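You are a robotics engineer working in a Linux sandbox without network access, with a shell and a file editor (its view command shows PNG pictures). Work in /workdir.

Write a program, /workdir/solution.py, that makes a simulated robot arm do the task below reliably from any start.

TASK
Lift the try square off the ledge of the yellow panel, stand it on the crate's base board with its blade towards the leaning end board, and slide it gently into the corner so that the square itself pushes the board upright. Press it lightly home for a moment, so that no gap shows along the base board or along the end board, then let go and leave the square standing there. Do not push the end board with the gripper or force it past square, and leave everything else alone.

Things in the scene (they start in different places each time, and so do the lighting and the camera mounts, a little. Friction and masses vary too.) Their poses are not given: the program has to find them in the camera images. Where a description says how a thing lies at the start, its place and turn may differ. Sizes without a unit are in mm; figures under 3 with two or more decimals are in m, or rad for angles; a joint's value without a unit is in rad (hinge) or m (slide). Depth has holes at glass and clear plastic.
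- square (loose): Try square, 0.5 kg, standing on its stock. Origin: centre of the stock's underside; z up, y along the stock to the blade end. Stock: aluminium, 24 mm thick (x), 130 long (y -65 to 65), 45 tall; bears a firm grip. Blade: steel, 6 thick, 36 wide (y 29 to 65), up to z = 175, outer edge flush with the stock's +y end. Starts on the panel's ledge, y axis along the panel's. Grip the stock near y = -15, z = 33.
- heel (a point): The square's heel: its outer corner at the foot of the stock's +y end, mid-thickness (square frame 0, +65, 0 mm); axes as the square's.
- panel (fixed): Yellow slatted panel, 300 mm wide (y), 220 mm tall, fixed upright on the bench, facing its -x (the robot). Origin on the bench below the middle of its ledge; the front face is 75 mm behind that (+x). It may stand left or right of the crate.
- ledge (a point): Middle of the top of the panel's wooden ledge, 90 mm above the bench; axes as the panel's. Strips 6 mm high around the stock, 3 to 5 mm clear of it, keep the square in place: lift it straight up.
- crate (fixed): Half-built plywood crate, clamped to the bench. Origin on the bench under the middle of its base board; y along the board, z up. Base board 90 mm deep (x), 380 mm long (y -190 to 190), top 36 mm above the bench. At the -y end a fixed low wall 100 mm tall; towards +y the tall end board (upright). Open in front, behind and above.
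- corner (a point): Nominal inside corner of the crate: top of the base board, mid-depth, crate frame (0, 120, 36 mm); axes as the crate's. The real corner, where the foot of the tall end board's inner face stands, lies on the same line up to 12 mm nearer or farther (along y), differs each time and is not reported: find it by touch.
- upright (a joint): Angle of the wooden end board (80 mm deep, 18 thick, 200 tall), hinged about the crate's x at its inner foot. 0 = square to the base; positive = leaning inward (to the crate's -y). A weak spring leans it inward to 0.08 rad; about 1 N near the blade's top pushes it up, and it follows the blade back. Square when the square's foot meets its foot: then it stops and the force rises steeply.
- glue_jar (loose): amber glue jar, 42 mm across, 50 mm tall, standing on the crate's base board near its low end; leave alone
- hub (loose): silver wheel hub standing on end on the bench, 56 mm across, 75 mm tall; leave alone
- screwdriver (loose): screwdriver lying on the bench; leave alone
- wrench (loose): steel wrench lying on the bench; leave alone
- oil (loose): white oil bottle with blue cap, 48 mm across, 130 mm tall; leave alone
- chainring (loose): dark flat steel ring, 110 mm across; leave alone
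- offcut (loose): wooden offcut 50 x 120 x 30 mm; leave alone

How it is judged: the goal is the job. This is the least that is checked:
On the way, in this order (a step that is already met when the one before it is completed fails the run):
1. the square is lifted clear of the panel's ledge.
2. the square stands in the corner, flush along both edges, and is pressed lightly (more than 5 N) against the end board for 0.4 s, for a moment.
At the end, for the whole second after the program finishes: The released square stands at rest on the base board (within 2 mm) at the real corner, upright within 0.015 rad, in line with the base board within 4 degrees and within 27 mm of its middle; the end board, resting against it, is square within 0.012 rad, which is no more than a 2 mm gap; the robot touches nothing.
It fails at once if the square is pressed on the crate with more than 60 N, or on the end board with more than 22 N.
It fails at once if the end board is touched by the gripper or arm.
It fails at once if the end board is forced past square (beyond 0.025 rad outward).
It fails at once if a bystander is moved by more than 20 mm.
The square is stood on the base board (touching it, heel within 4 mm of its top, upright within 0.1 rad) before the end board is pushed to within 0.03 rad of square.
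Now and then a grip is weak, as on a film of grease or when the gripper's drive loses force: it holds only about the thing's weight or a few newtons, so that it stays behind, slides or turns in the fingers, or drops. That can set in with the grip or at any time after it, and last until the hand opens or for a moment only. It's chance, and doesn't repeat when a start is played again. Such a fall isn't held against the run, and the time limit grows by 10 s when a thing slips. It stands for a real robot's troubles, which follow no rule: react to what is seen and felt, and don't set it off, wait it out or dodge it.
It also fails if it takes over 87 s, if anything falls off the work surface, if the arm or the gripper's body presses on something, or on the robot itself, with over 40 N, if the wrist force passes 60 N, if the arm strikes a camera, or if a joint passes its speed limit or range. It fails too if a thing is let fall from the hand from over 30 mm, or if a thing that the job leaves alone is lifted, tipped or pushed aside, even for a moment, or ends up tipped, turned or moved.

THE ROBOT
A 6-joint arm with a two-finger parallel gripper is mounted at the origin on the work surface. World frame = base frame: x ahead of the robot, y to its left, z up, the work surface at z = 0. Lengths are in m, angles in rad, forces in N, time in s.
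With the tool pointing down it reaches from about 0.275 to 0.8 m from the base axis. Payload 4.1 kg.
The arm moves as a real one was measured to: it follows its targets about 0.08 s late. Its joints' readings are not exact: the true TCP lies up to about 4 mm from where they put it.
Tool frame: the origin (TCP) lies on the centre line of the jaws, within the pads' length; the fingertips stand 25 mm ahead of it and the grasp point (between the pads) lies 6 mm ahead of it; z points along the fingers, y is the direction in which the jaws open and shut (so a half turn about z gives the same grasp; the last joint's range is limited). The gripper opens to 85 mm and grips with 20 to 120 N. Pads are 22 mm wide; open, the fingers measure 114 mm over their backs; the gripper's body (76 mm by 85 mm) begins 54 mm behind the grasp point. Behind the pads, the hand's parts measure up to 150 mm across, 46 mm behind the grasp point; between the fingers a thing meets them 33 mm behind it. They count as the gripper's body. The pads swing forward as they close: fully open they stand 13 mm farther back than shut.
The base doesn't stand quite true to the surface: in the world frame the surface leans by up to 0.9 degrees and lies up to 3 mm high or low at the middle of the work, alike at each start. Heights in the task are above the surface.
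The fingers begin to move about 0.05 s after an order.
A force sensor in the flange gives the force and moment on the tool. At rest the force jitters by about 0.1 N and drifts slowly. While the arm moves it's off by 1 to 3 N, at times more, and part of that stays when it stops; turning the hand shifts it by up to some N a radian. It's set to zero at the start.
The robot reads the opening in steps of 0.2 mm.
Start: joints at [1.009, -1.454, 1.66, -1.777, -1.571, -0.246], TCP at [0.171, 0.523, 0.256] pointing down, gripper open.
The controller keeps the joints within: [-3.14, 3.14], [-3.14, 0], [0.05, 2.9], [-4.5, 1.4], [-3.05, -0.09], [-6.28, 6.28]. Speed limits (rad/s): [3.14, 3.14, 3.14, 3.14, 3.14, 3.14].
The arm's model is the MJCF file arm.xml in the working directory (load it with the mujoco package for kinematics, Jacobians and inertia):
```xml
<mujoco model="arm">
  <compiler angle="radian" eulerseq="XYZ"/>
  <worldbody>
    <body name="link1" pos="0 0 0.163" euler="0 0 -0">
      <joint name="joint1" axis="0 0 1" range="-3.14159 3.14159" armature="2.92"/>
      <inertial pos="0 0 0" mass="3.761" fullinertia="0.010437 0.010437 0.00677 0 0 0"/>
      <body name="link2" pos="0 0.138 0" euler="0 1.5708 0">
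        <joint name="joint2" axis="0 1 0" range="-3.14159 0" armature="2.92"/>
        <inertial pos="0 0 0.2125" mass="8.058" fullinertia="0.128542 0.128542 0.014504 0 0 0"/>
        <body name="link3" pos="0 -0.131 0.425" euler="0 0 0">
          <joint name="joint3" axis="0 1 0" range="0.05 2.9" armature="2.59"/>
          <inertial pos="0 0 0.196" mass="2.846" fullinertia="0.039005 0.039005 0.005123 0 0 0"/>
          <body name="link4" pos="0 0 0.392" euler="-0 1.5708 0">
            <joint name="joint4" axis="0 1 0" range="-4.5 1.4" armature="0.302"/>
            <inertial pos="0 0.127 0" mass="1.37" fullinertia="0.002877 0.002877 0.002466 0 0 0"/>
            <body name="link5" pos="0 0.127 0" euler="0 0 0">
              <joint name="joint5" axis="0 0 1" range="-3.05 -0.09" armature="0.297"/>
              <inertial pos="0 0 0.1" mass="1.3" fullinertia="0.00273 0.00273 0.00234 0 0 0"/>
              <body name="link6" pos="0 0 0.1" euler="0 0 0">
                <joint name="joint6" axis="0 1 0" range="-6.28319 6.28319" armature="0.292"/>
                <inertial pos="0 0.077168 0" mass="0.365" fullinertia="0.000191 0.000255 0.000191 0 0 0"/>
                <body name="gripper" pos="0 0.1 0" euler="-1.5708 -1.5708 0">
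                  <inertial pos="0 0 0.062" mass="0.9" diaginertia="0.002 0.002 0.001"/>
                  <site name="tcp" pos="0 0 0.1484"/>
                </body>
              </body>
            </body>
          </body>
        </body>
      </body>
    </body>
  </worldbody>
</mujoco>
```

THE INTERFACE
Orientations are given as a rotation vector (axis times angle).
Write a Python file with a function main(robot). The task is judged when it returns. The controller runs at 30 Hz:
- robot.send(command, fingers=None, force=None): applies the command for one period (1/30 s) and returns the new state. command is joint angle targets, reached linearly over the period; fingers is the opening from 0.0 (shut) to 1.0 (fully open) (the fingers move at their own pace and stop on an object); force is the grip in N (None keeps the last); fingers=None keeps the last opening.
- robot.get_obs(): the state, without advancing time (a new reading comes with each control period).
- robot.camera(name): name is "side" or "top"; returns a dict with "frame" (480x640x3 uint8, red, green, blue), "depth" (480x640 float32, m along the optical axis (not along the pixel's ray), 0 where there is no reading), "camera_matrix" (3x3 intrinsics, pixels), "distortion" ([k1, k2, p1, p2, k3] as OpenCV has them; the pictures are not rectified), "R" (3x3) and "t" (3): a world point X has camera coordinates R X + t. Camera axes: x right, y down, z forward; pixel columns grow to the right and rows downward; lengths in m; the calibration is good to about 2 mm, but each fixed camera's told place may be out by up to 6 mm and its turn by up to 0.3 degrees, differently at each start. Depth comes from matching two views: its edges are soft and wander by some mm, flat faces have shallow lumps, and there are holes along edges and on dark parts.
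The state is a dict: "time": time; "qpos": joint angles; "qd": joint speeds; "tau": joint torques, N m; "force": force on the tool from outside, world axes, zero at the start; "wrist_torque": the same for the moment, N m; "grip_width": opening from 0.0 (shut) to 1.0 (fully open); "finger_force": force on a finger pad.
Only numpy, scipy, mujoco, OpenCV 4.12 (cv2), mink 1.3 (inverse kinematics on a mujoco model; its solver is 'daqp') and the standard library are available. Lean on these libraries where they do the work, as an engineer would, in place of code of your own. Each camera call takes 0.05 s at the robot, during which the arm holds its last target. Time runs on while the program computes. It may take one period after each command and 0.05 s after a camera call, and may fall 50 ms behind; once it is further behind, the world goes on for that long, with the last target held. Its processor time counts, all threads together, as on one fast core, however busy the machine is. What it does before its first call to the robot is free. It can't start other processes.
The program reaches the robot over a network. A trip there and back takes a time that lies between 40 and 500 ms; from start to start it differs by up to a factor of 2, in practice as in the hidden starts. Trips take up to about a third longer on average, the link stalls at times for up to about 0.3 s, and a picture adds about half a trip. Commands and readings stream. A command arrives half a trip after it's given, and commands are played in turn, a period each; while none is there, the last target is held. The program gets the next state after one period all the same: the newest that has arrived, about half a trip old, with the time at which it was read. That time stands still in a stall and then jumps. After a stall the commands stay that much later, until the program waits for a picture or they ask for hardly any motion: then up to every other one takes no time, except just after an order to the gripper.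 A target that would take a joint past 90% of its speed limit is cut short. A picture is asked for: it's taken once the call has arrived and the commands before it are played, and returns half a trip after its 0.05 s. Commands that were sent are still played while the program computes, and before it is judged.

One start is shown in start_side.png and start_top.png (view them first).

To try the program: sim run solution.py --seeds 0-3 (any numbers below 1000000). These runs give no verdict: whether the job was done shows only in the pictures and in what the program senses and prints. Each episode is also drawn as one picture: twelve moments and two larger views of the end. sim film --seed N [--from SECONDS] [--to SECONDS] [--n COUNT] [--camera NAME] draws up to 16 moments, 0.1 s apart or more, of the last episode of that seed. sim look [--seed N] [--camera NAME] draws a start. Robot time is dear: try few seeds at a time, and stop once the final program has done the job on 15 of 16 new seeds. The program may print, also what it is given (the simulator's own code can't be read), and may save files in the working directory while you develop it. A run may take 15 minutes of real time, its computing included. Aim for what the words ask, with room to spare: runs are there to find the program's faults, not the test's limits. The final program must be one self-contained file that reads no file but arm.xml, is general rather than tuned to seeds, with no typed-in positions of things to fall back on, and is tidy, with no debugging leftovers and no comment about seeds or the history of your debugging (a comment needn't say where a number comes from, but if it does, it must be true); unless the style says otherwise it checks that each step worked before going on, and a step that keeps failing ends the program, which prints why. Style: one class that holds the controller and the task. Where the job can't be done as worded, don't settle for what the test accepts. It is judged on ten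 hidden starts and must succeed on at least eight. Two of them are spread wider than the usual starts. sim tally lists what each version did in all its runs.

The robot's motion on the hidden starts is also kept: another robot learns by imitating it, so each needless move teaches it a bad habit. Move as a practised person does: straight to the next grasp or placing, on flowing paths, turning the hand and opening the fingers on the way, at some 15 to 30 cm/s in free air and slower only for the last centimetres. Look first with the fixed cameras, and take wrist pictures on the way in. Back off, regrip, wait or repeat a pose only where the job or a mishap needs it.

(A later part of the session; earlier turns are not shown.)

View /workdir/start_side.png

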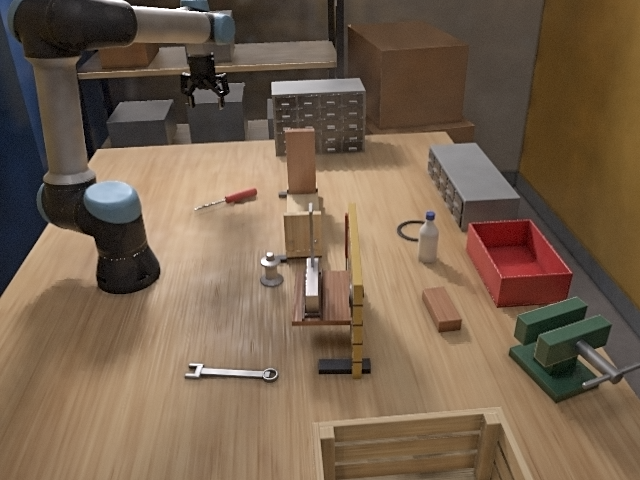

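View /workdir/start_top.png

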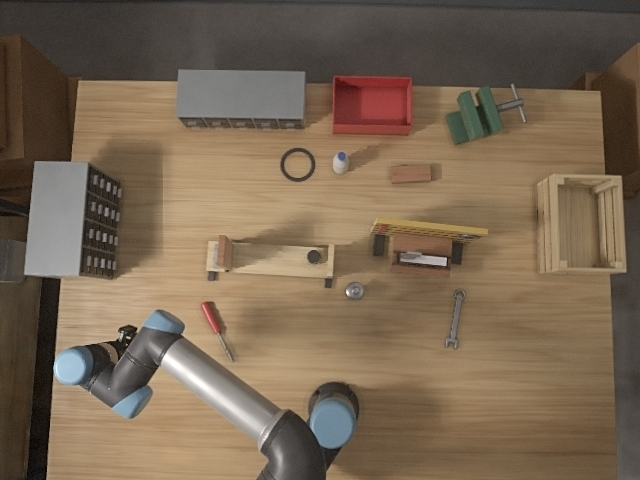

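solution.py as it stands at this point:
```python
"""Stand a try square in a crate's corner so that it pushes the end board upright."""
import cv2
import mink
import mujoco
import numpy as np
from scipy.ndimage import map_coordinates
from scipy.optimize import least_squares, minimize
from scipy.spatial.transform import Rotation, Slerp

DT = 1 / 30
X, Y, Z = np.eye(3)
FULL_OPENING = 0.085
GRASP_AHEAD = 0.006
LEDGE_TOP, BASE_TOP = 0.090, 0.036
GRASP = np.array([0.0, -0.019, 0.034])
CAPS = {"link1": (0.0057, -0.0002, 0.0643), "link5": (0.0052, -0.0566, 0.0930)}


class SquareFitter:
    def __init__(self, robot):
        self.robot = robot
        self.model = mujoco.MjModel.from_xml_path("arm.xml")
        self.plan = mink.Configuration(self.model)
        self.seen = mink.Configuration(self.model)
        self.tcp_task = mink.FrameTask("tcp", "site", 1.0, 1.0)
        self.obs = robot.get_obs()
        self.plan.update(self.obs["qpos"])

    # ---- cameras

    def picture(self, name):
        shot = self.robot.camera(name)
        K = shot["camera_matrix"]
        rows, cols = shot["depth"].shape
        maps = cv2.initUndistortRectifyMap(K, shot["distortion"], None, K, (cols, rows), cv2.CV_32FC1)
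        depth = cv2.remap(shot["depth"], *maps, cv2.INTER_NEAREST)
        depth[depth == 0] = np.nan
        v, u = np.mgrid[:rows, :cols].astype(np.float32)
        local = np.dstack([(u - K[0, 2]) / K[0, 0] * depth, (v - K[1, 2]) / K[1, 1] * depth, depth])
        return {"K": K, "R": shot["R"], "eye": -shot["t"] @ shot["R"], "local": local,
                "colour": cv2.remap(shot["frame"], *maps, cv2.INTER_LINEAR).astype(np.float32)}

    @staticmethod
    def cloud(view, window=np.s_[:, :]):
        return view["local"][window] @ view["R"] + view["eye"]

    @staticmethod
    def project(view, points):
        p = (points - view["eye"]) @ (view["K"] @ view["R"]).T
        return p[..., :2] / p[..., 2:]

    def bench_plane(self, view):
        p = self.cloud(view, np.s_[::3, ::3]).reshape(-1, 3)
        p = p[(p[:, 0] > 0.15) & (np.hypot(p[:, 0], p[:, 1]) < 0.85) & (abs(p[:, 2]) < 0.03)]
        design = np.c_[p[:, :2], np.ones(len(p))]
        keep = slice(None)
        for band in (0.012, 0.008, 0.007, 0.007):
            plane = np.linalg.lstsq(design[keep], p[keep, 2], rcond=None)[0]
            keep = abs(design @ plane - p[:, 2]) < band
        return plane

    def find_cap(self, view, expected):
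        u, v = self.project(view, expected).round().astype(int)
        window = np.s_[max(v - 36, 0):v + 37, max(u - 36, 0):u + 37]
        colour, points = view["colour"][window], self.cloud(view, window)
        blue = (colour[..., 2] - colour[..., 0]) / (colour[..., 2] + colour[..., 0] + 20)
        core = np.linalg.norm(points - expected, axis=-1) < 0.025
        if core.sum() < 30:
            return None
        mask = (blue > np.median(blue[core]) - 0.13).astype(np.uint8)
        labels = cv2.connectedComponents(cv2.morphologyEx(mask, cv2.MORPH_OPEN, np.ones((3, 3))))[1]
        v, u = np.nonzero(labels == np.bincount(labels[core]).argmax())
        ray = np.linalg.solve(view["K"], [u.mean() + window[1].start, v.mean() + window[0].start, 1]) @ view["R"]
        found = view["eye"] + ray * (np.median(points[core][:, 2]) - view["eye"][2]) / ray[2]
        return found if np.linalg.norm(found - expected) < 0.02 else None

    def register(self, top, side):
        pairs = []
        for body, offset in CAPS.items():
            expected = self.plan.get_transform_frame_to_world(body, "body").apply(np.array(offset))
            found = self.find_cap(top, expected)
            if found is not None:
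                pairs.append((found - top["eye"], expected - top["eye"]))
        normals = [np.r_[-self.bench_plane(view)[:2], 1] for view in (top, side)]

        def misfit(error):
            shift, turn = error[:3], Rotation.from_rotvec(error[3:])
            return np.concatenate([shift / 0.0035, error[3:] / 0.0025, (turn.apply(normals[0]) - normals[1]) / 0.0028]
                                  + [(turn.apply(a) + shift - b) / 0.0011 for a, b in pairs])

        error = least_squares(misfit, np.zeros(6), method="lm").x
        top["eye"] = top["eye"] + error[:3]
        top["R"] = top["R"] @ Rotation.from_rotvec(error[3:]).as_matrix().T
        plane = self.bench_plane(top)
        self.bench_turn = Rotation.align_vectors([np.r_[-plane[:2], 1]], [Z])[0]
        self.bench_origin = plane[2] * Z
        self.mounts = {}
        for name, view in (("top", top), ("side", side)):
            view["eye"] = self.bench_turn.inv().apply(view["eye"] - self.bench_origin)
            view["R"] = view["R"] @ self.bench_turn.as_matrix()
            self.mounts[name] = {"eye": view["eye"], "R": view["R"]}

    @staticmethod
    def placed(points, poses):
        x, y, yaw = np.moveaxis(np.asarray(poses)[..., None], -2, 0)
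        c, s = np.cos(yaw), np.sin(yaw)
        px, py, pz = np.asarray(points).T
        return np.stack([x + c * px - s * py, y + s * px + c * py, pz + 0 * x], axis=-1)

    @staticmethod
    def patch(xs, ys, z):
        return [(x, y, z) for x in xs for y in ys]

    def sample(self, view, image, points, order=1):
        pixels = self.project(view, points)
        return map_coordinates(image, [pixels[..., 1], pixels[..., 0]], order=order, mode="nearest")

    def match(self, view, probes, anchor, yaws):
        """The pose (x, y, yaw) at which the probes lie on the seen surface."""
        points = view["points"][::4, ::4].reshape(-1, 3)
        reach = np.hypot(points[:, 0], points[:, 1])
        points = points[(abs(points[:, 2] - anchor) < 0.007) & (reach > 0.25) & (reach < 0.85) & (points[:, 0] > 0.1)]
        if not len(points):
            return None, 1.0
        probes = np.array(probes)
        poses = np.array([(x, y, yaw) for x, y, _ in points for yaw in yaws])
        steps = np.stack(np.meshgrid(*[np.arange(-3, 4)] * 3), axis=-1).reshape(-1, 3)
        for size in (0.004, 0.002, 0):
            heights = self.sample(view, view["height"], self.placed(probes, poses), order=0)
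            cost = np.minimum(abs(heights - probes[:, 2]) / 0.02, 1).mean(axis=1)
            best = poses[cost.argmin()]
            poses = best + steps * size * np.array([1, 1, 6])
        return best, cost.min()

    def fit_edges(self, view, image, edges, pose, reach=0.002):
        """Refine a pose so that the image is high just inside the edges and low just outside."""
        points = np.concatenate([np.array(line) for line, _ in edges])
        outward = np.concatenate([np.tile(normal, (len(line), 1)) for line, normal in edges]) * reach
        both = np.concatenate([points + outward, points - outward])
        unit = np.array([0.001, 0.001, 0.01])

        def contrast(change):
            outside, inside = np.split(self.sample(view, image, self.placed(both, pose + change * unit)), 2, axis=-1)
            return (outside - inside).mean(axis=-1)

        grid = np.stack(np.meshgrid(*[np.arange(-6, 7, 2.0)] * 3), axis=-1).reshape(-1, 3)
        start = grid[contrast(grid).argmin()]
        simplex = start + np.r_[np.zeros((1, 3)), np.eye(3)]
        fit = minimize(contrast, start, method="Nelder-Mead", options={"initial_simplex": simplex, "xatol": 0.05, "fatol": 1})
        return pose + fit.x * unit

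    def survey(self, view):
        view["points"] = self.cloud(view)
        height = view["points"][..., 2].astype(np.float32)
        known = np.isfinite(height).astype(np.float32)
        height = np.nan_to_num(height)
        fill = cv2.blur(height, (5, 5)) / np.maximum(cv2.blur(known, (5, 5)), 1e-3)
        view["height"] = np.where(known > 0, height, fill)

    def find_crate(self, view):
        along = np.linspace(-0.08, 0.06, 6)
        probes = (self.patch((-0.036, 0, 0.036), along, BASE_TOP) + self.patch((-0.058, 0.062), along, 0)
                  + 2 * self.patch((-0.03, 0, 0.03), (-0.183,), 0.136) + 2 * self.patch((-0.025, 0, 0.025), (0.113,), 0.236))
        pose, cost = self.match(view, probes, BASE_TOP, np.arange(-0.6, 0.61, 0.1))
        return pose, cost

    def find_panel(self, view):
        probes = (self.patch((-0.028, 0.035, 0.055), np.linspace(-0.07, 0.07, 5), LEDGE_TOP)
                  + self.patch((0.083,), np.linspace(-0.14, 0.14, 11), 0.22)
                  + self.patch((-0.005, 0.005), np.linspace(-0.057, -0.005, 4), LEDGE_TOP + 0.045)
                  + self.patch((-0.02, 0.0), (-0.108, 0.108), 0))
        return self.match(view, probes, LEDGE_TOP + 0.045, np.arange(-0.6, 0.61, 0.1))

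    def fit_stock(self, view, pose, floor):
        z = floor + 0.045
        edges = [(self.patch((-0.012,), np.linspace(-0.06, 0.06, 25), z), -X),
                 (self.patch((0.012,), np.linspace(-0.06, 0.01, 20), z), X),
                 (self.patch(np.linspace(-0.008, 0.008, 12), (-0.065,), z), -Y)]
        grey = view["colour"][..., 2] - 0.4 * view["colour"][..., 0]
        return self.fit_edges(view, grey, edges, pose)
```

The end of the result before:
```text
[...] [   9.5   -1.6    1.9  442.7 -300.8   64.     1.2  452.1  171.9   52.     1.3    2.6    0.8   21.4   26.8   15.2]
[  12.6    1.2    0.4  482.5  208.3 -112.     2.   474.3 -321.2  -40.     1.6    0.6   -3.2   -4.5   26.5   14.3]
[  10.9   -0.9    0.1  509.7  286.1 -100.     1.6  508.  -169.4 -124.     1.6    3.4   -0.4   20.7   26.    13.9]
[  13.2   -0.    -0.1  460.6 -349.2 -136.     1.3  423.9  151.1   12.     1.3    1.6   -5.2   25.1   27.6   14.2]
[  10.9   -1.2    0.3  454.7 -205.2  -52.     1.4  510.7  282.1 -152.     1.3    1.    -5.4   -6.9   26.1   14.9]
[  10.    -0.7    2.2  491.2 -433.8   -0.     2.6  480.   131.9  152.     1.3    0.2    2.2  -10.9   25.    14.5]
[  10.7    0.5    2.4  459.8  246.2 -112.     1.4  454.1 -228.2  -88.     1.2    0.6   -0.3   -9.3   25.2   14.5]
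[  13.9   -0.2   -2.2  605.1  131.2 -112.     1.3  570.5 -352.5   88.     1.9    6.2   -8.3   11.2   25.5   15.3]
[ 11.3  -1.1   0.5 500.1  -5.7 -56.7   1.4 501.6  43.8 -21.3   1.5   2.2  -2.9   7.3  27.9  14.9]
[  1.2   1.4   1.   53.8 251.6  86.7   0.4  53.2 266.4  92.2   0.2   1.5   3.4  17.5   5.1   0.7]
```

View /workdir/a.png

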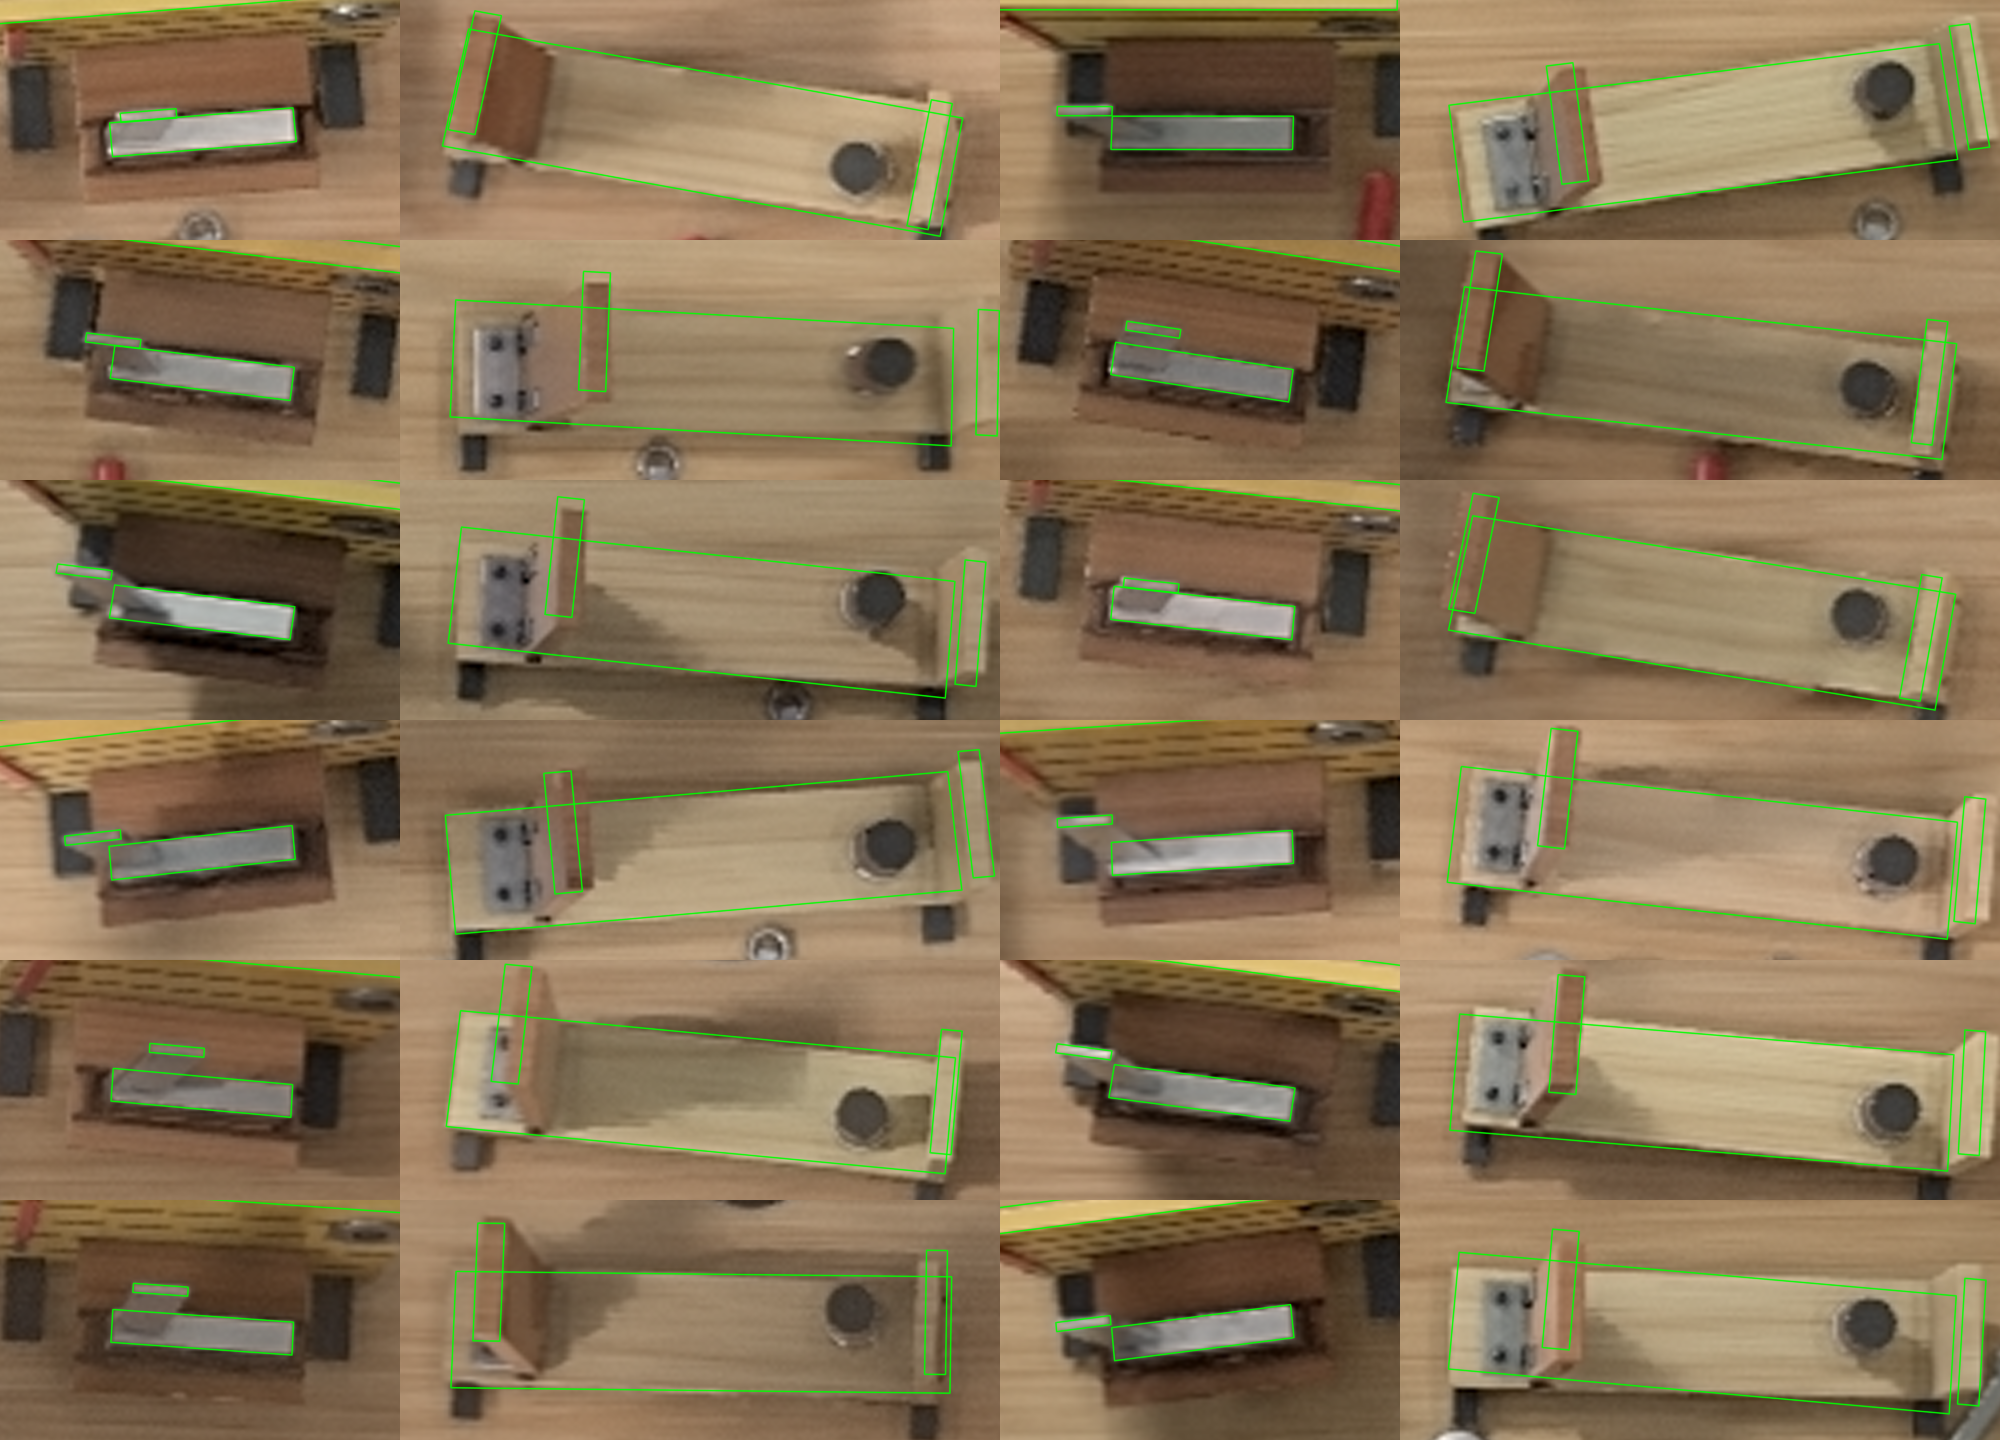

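```bash
cd /workdir; python - <<'E'
s=open('solution.py').read()
a=s.index('    def find_crate');b=s.index('    def find_panel')
s=s[:a]+'''    def find_crate(self, view):
        along = np.linspace(-0.16, 0.08, 9)
        probes = (self.patch((-0.036, 0.036), along, BASE_TOP) + self.patch((-0.058, 0.062), along, 0)
                  + 2 * self.patch((-0.03, 0, 0.03), (-0.185,), 0.136) + 2 * self.patch((-0.025, 0, 0.025), (0.113,), 0.236))
        pose, cost = self.match(view, probes, BASE_TOP, np.arange(-0.6, 0.61, 0.1))
        along = np.linspace(-0.165, 0.085, 50)
        across = np.linspace(-0.03, 0.03, 12)
        level = np.clip(view["height"], 0, BASE_TOP) / BASE_TOP
        pose = self.fit_edges(view, level, [(self.patch((-0.045,), along, BASE_TOP), -X), (self.patch((0.045,), along, BASE_TOP), X)], pose, 0.004, (1,0,1))
        return pose, cost

    def find_corner(self, view, crate):
        ys = np.arange(0.08, 0.15, 0.0005)
        points = self.placed(self.patch(np.linspace(-0.03, 0.03, 21), ys, 0.236), crate)
        profile = self.sample(view, view["height"], points).reshape(-1, len(ys))
        col = np.stack([self.sample(view, view["colour"][...,k], points).reshape(-1, len(ys)).mean(0) for k in range(3)],-1)
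        return ys, profile.mean(0), col

'''+s[b:]
s=s.replace("pose, reach=0.002):","pose, reach=0.002, free=(1, 1, 1)):").replace("unit = np.array([0.001, 0.001, 0.01])","unit = np.array([0.001, 0.001, 0.01]) * free")
open('solution.py','w').write(s)
s=open('t1.py').read()
s=s.replace("    t2=time","""    I=top['colour'];yel=(I[...,0]+I[...,1])/2-I[...,2]
    al=np.linspace(-.14,.14,60)
    pp=s.fit_edges(top,yel,[(s.patch((.075,),al,.22),-X),(s.patch((.093,),al,.22),X),(s.patch(np.linspace(.079,.089,8),(.15,),.22),Y),(s.patch(np.linspace(.079,.089,8),(-.15,),.22),-Y)],q);p=pp
    PR.append(s.find_corner(top,c))
    sp=s.cloud(side).reshape(-1,3);sp=Rotation.from_rotvec(-c[2]*Z).apply(sp-np.r_[c[:2],0])
    m=(abs(sp[:,0])<.025)&(abs(sp[:,1]-.11)<.04)&(sp[:,2]>.08)&(sp[:,2]<.21);m2=(abs(sp[:,0])<.025)&(abs(sp[:,1]+.19)<.03)&(sp[:,2]>.04)&(sp[:,2]<.11)
    SD.append([np.median(sp[m,1]+.08*(sp[m,2]-.036)),np.median(sp[m2,1]),m.sum()/1e3,m2.sum()/1e3])
    t2=time""").replace("ims=[];","ims=[];PR=[];SD=[];")
s+='''
pl=[]
for (ys,h,col),sd in zip(PR,SD):
    im=np.full((200,420,3),255,np.uint8)
    cv2.polylines(im,[np.c_[np.arange(140)*3,200-(h-.05)*1000].astype(np.int32)],False,(0,0,0))
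    for k in range(3): cv2.polylines(im,[np.c_[np.arange(140)*3,230-col[:,k]].astype(np.int32)],False,tuple(255*(j==2-k) for j in range(3)))
    u=int((sd[0]-.016-.08)*6000);cv2.line(im,(u,0),(u,200),(255,0,255));cv2.line(im,(u+108,0),(u+108,200),(255,0,255));cv2.rectangle(im,(0,0),(419,199),(0,0,0))
    pl.append(im);print(np.array(sd)*1e3)
cv2.imwrite('b.png',np.vstack([np.hstack(pl[i:i+4]) for i in range(0,24,4)]))
'''
open('t1.py','w').write(s)
E
OMP_NUM_THREADS=1 python t1.py
```

View /workdir/a.png

View /workdir/b.png

```text
[  12.7    0.9   -0.4  452.9  314.7 -154.2    1.3  461.  -134.9   66.5    1.3    2.2    0.7   10.8   51.9   45.9]
[  12.8    0.7    0.5  444.2 -167.8  133.9    1.4  457.2  354.7  -26.6    1.7    0.     1.     4.7   37.5   39. ]
[   9.2   -1.1    1.   483.2 -317.9   18.2    1.6  482.   154.6 -104.7    1.1    1.    -2.2    4.2   31.7   40.6]
[  11.7   -2.8    0.7  518.8  335.4 -122.6    1.6  537.7 -131.8 -140.     1.3    1.8   -0.6    1.8   28.7   39.4]
[  11.5   -1.    -0.1  487.5 -140.9  -63.9    1.3  536.9  371.8 -138.6    1.7    2.9    0.7    4.2   28.8   39.3]
[  10.6   -1.2   -0.1  463.2  351.7 -127.3    1.3  438.1 -152.7 -101.6    1.3    1.6    1.3    3.1   28.2   37.5]
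[  12.8   -2.8   -0.7  475.6 -165.7   52.9    2.1  468.1  268.2   97.2    1.4    2.2    0.5    5.2   28.1   37.9]
[  10.6   -3.6    0.1  534.4 -122.2  -93.3    1.4  552.1  362.9   95.2    1.6    2.4   -2.    -2.1   27.9   36.9]
[  12.1   -1.3    0.3  593.2  137.1 -134.4    1.8  581.9 -327.3 -121.5    1.7    2.4   -2.3   14.4   26.2   37.7]
[  11.7   -1.4    1.6  545.3 -154.1  -86.8    1.4  537.1  373.7 -116.1    1.8    2.3   -3.2   -7.8   27.4   38.3]
[  10.1   -4.     0.1  584.4  245.1  -29.1    2.4  612.4 -225.3  -53.8    1.5    2.6   -3.5   -6.4   28.4   38.6]
[   9.9   -3.2   -0.2  447.4 -163.6  -54.4    1.8  443.9  357.2  102.6    1.8    2.7   -3.1    2.9   28.1   41.7]
[   9.8   -1.7    0.6  579.2  274.   -43.2    1.2  536.8 -200.7   30.6    1.7    0.7   -2.1    4.1   27.4   36.5]
[  11.9   -1.6    1.7  425.8 -126.9 -148.6    1.5  428.4  370.    18.     1.6    2.3    3.9   -1.5   30.    40. ]
[  10.7    0.3    1.6  476.6  268.3   81.9    1.2  509.8 -263.3  -42.     1.9    2.    -3.2   -0.1   28.2   37.8]
[  11.3    0.5    0.7  577.7 -264.4   75.8    1.7  586.8  174.9  117.7    1.7    2.    -0.7   -3.2   27.8   38.5]
[   9.5   -1.6    1.9  444.2 -300.8   92.5    1.6  453.3  170.6   65.6    1.3    1.4    2.1    7.8   26.9   38.9]
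[  12.6    1.2    0.4  480.   210.3 -132.5    2.2  472.8 -324.5  -49.5    1.6    2.1    0.1    5.    28.    38.8]
[  10.9   -0.9    0.1  509.3  292.1 -139.8    1.7  510.  -167.2 -113.2    1.6    1.4   -2.6   10.    27.3   38.6]
[  13.2   -0.    -0.1  462.5 -349.2 -116.4    1.9  426.2  147.9   21.8    1.3   -0.7   -2.    15.3   29.7   38.6]
[  10.9   -1.2    0.3  457.8 -213.2  -67.7    2.3  509.4  276.3 -148.7    1.3    2.3    0.4  -10.1   28.4   38.5]
[  10.    -0.7    2.2  488.9 -431.8   -7.8    2.9  479.   132.6  145.1    1.3    1.3    1.5   -4.    28.6   41.9]
[  10.7    0.5    2.4  459.5  248.2 -124.8    1.3  452.8 -226.9  -91.7    1.2    1.9   -1.6   -5.6   30.    40.7]
[  13.9   -0.2   -2.2  605.2  135.2 -123.4    1.4  574.5 -360.2   99.6    1.9    2.1   -0.7   -0.4   30.8   40.4]
[ 11.3  -1.1   0.5 499.9  -4.4 -54.8   1.7 502.   41.7 -16.2   1.5   1.8  -0.7   2.2  29.8  39.3]
[  1.2   1.4   1.   53.2 253.5  85.9   0.4  53.5 263.8  95.2   0.2   0.8   1.9   6.5   5.1   1.9]
[ 108.4 -200.6  686.   464. ]
[ 109.7 -197.4 1070.   727. ]
[ 119.2 -195.2 1261.   963. ]
[ 124.6 -189.6  644.   446. ]
[ 115.1 -195.9 1001.   730. ]
[ 113.6 -203.2  623.   250. ]
[ 109.4 -190.1 1025.   722. ]
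[ 122.5 -195.   951.   695. ]
[ 103.3 -196.1  782.   542. ]
[ 122.5 -198.1 1007.   732. ]
[ 108.4 -190.6  684.   471. ]
[ 111.3 -191.8 1042.   745. ]
[ 112.9 -196.6  688.   246. ]
[ 110.7 -199.1  993.   721. ]
[ 120.5 -194.3  670.   457. ]
[ 125.3 -189.9 1097.   804. ]
[ 117.2 -196.  1169.   871. ]
[ 120.7 -183.3  703.   515. ]
[ 115.5 -192.1  665.   457. ]
[ 126.6 -188.6 1215.   687. ]
[ 118.2 -184.3 1067.   778. ]
[ 150.3 -200.8 1311.  1064. ]
[ 114.1 -195.2  699.   481. ]
[ 127.3 -188.   755.   516. ]
```

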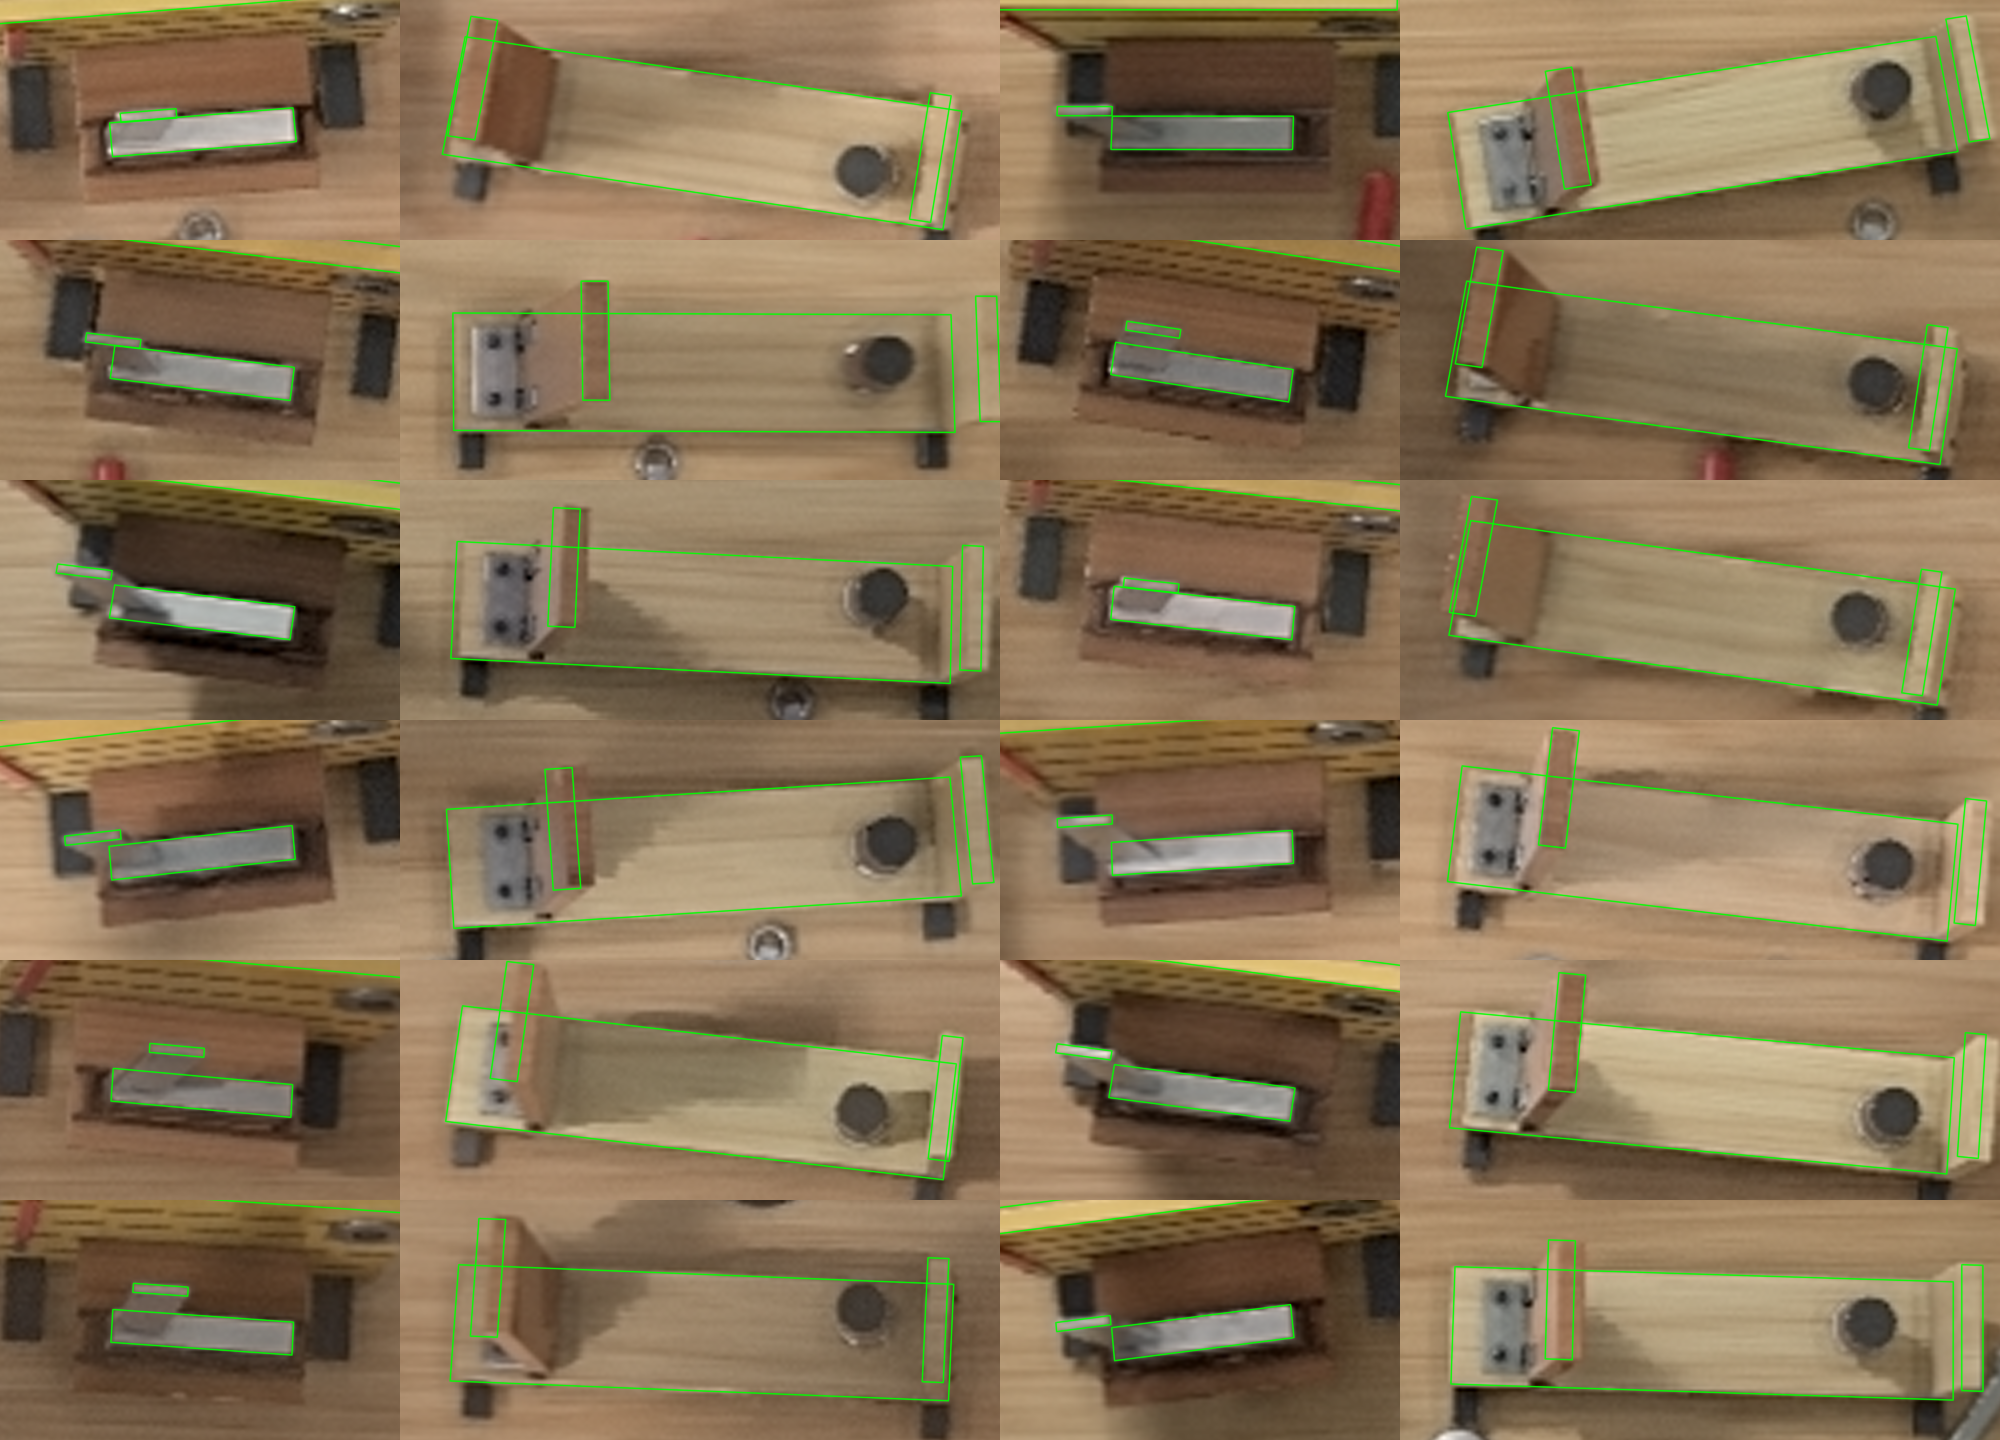

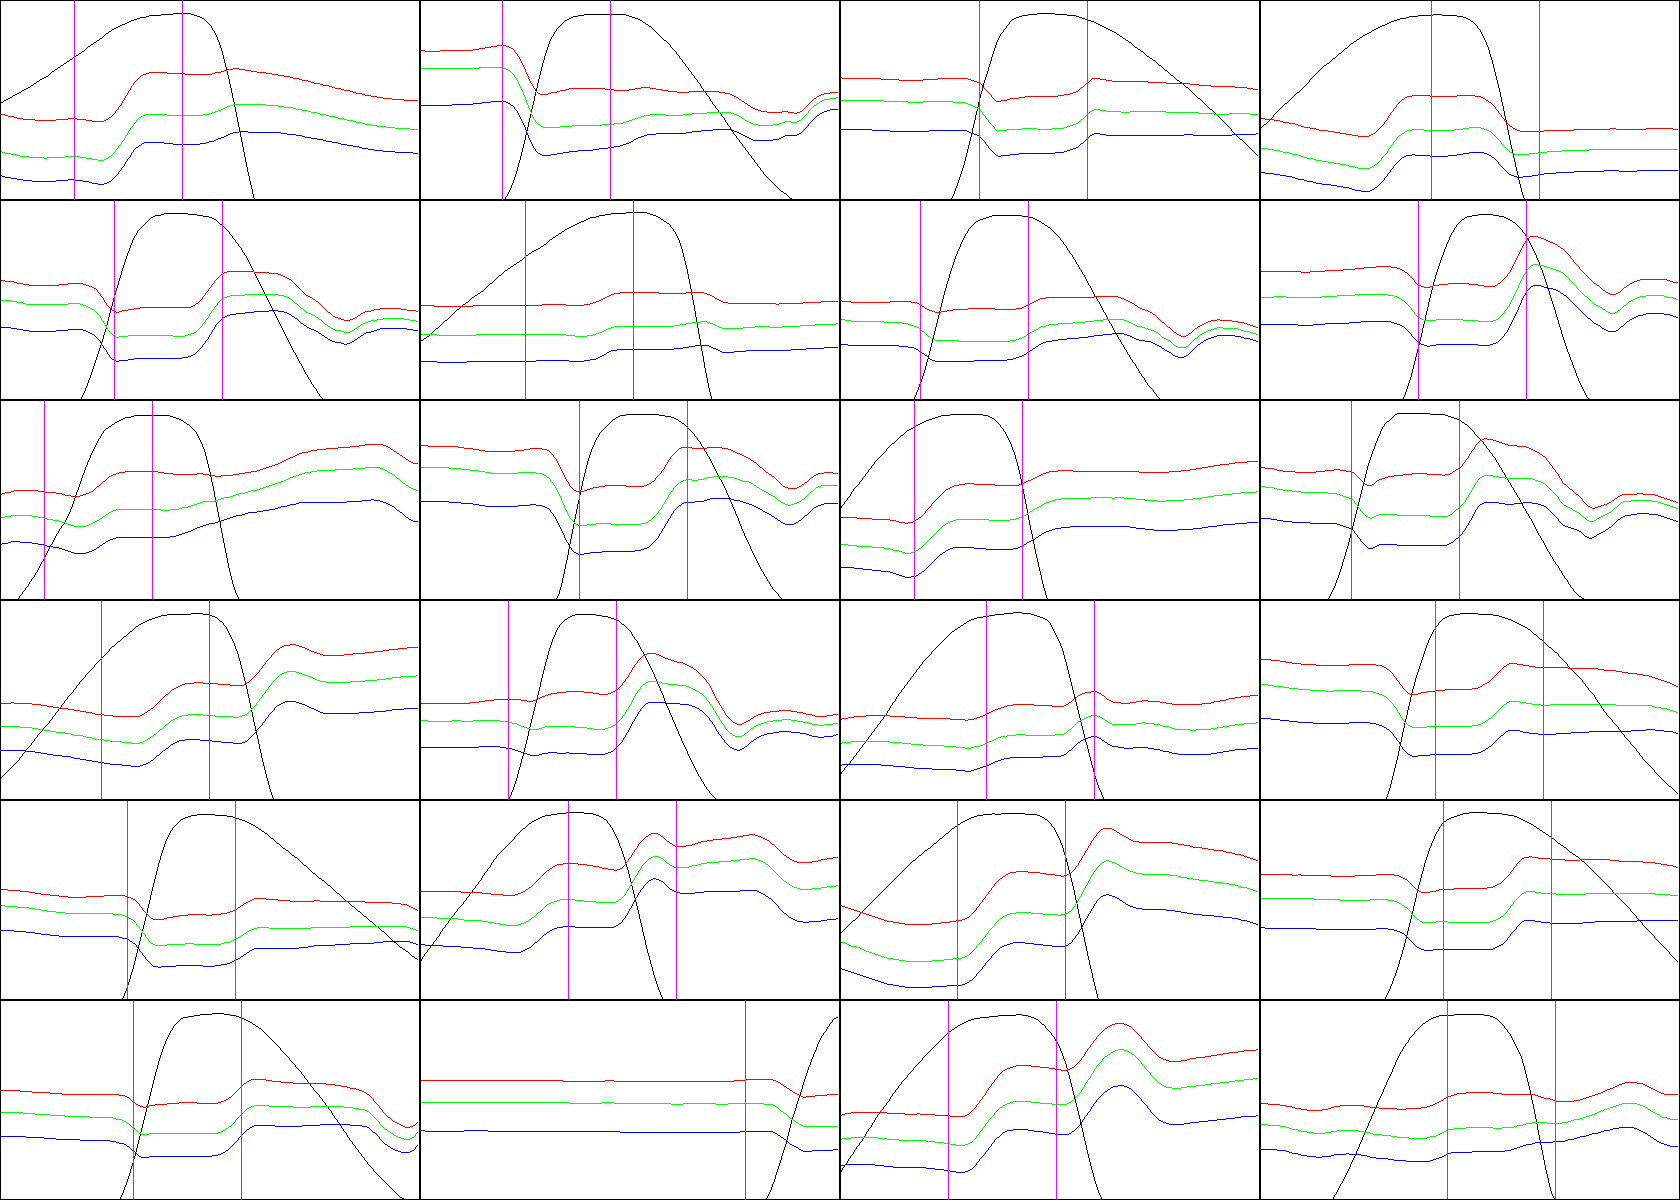

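```bash
cd /workdir; python - <<'E'
s=open('solution.py').read()
a=s.index('    def find_crate');b=s.index('    def find_panel')
s=s[:a]+'''    def find_corner(self, view):
        along = np.linspace(-0.16, 0.08, 9)
        probes = (self.patch((-0.036, 0.036), along, BASE_TOP) + self.patch((-0.058, 0.062), along, 0)
                  + 2 * self.patch((-0.03, 0, 0.03), (-0.188,), 0.136)
                  + 2 * self.patch((-0.025, 0, 0.025), (0.113,), 0.236))
        pose, cost = self.match(view, probes, BASE_TOP, np.arange(-0.6, 0.61, 0.1))
        along = np.linspace(-0.165, 0.085, 50)
        edges = [(self.patch((side * 0.045,), along, BASE_TOP), side * X) for side in (-1, 1)]
        level = np.clip(view["height"], 0, BASE_TOP) / BASE_TOP
        pose = self.fit_edges(view, level, edges, pose, 0.004, (1, 0, 1))
        step = 0.0005
        ys = np.arange(0.05, 0.19, step)
        points = self.placed(self.patch(np.linspace(-0.03, 0.03, 21), ys, 0.236), pose).reshape(-1, len(ys), 3)
        height = self.sample(view, view["height"], points).mean(axis=0)
        colour = np.array([self.sample(view, view["colour"][..., k], points).mean(axis=0) for k in range(3)])
        sharp = np.linalg.norm(np.gradient(colour, axis=1), axis=0)
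        middles = ys[height > height.max() - 0.008].mean() + np.arange(-0.004, 0.004, step)
        middle = middles[(np.interp(middles - 0.009, ys, sharp) + np.interp(middles + 0.009, ys, sharp)).argmax()]
        foot = self.placed([(0, middle - 0.009 + 0.016, 0)], pose)[0]
        return np.r_[foot[:2], pose[2]]

'''+s[b:]
s+='''
    # ---- arm

    def command(self, point, turn, fingers=None, force=None):
        self.point, self.turn = np.array(point), turn
        world = self.bench_turn * turn * self.hand_down
        tcp = self.bench_turn.apply(point) + self.bench_origin - GRASP_AHEAD * world.apply(Z)
        self.tcp_task.set_target(mink.SE3.from_rotation_and_translation(mink.SO3.from_matrix(world.as_matrix()), tcp))
        for _ in range(2):
            self.plan.integrate_inplace(mink.solve_ik(self.plan, [self.tcp_task], 1.0, "daqp", 1e-9), 1.0)
        self.obs = self.robot.send(self.plan.q, None if fingers is None else fingers / FULL_OPENING, force)
        self.sense()

    def sense(self):
        self.seen.update(self.obs["qpos"])
        tcp = self.seen.get_transform_frame_to_world("tcp", "site")
        to_bench = self.bench_turn.inv()
        self.at = to_bench.apply(tcp.apply(GRASP_AHEAD * Z) - self.bench_origin)
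        self.at_turn = to_bench * Rotation.from_matrix(tcp.rotation().as_matrix()) * self.hand_down.inv()
        self.force = to_bench.apply(self.obs["force"])
        self.moment = to_bench.apply(self.obs["wrist_torque"])
        self.width = self.obs["grip_width"] * FULL_OPENING

    def hold(self, seconds, **hand):
        for _ in range(round(seconds / DT)):
            self.command(self.point, self.turn, **hand)

    def route(self, corners, speed, last_speed=0.0, slow=(0.0, 0.0), rounding=0.06):
        corners = np.array([self.point, *corners])
        lengths = np.linalg.norm(np.diff(corners, axis=0), axis=1)
        s = np.linspace(0, 1, 25)[:, None]
        path = [corners[:1]]
        for i, radius in enumerate(np.broadcast_to(rounding, len(corners) - 2), 1):
            before, corner, after = corners[i - 1:i + 2]
            a = corner + (before - corner) * min(radius / lengths[i - 1], 0.5 if i > 1 else 0.95)
            b = corner + (after - corner) * min(radius / lengths[i], 0.5 if i < len(lengths) - 1 else 0.95)
            path.append((1 - s) ** 2 * a + 2 * s * (1 - s) * corner + s ** 2 * b)
        path = np.concatenate(path + [corners[-1:]])
        along = np.r_[0, np.linalg.norm(np.diff(path, axis=0), axis=1).cumsum()]
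        s, ds = np.linspace(0, along[-1], 400, retstep=True)
        path = np.array([np.interp(s, along, axis) for axis in path.T]).T
        bend = np.linalg.norm(np.gradient(np.gradient(path, ds, axis=0), ds, axis=0), axis=1)
        v = np.minimum(speed, np.sqrt(0.8 / (bend + 1e-6)))
        v[0], v[-1] = 0, last_speed
        ramp = 2 * 0.6 * s
        v = np.sqrt(np.minimum(np.minimum.accumulate(v ** 2 - ramp) + ramp,
                               np.minimum.accumulate((v ** 2 + ramp)[::-1])[::-1] - ramp).clip(0))
        times = np.r_[0, (2 * ds / (v[1:] + v[:-1])).cumsum()]
        ticks = np.linspace(0, times[-1], int(times[-1] / DT) + 2)[1:]
        done = np.interp(ticks, times, s)
        return np.array([np.interp(done, s, axis) for axis in path.T]).T, done / s[-1]

    def follow(self, corners, turn, speed=0.28, turning=(0.0, 0.8), fingers=None, **kw):
        points, done = self.route(corners, speed, **kw)
        share = np.clip((done - turning[0]) / (turning[1] - turning[0]), 0, 1)
        turns = Slerp([0, 1], Rotation.concatenate([self.turn, turn]))(share ** 2 * (3 - 2 * share))
        for point, k in zip(points, range(len(points))):
            self.command(point, turns[k], fingers)

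    def look(self):
        top, side = self.picture("top"), self.picture("side")
        self.register(top, side)
        self.survey(top)
        self.corner = self.find_corner(top)
        self.square = self.fit_stock(top, self.find_panel(top)[0], LEDGE_TOP)
        self.hand_down = Rotation.from_matrix([[0, 1, 0], [1, 0, 0], [0, 0, -1]])
        self.sense()
        self.point, self.turn = self.at, self.at_turn
'''
open('solution.py','w').write(s)
E
cat > exp.py <<'E'
import pickle, numpy as np
exec(open('solution.py').read())
class L(SquareFitter):
    log=[];ph=0
    def sense(s):
        super().sense()
        if hasattr(s,'point'): s.log.append(np.r_[s.obs['time'],s.ph,s.point,s.at,s.force,s.moment,s.width,s.obs['finger_force'],s.at_turn.as_rotvec()])
def main(robot):
    s=L(robot)
    try:
        s.look();print(s.square,s.corner,s.turn.as_rotvec())
        T=Rotation.from_rotvec(s.square[2]*Z);g=np.r_[s.square[:2],LEDGE_TOP]+T.apply(GRASP)
        s.follow([g+T.apply([-.16,-.012,.10]),g+T.apply([0,-.005,.085]),g+.03*Z],T,fingers=.046,rounding=(.15,.05),last_speed=.04)
        s.ph=1
        for k in range(22): s.command(s.point-.03/22*Z,T)
        s.hold(.6);s.ph=2;s.hold(1,fingers=0,force=20);s.ph=3;s.hold(.6,fingers=0,force=100);s.ph=4
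        C=Rotation.from_rotvec(s.corner[2]*Z);home=np.r_[s.corner[:2],BASE_TOP]+C.apply(GRASP-.065*Y);y=C.apply(Y)
        d=home-.03*y
        H=(.265 if g[1]>d[1] else .165)+GRASP[2]
        s.follow([np.r_[g[:2],H],np.r_[(d-.01*y)[:2],H],d+.008*Z],C,turning=(.15,.8),speed=.25)
        s.ph=5;s.hold(.6);f0=s.force.copy();s.ph=6
        while s.force[2]-f0[2]<3 and s.point[2]>d[2]-.01: s.command(s.point-.002*DT*Z,C)
        s.ph=7;s.hold(1)
        s.ph=8
        for k in range(45): s.command(s.point+np.clip((s.force[2]-f0[2]-5)*3e-6,-1e-4,1e-4)*Z,C)
        s.ph=9
        for k in range(60): s.command(s.point+.01*DT*y+np.clip((s.force[2]-f0[2]-5)*3e-6,-1e-4,1e-4)*Z,C)
        s.ph=10
        while (s.force-f0)@y>-9 and (s.point-home)@y<.012: s.command(s.point+.0015*DT*y+np.clip((s.force[2]-f0[2]-5)*3e-6,-1e-4,1e-4)*Z,C)
        s.ph=11;s.hold(1.5);print('home err',C.inv().apply(s.at-home))
        s.ph=12;s.hold(1,fingers=.046);s.ph=13
        s.follow([s.point+.07*Z-.005*y],C,speed=.15);s.hold(.3)
    finally:
        pickle.dump(dict(log=np.array(s.log),sq=s.square,co=s.corner),open('log_%d.pkl'%int(s.square[1]*1e3),'wb'))
E
sim run exp.py --seeds 0-1; ls . pics
```

```text
seed 0: ran (29.36 s)
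  peaks (forces smoothed over 0.04 s; joint_speed as a share of its limit): {'wrist_N': 13.55, 'joint_speed': 0.43}
  printed:
    [ 0.46319712 -0.13425422  0.07732652] [ 0.47078621  0.42978289 -0.1541833 ] [-0.01250422 -0.00290844 -0.31578036]
    home err [ 8.01961958e-05 -2.85324571e-03 -1.61631548e-04]
seed 1: ran (30.73 s)
  peaks (forces smoothed over 0.04 s; joint_speed as a share of its limit): {'wrist_N': 10.12, 'joint_speed': 0.29}
  printed:
    [ 0.45718985  0.35571741 -0.02192088] [ 0.42907966 -0.05529802  0.13389696] [-0.01262074 -0.00271184 -0.31579226]
    home err [4.92488067e-05 8.41829124e-04 1.09050841e-03]
seed 0 drawn, picture: /workdir/pics/film_26_0.png
seed 1 drawn, picture: /workdir/pics/film_26_1.png
2 run
.:
a.png
an1.py
an2.py
an3.py
arm.xml
b.png
cap.py
data
exp.py
k.py
log_-134.pkl
log_355.pkl
p0.py
pics
side.png
solution.py
start_side.png
start_top.png
t1.py
top.png
viz.py

pics:
film_26_0.png
film_26_1.png
```

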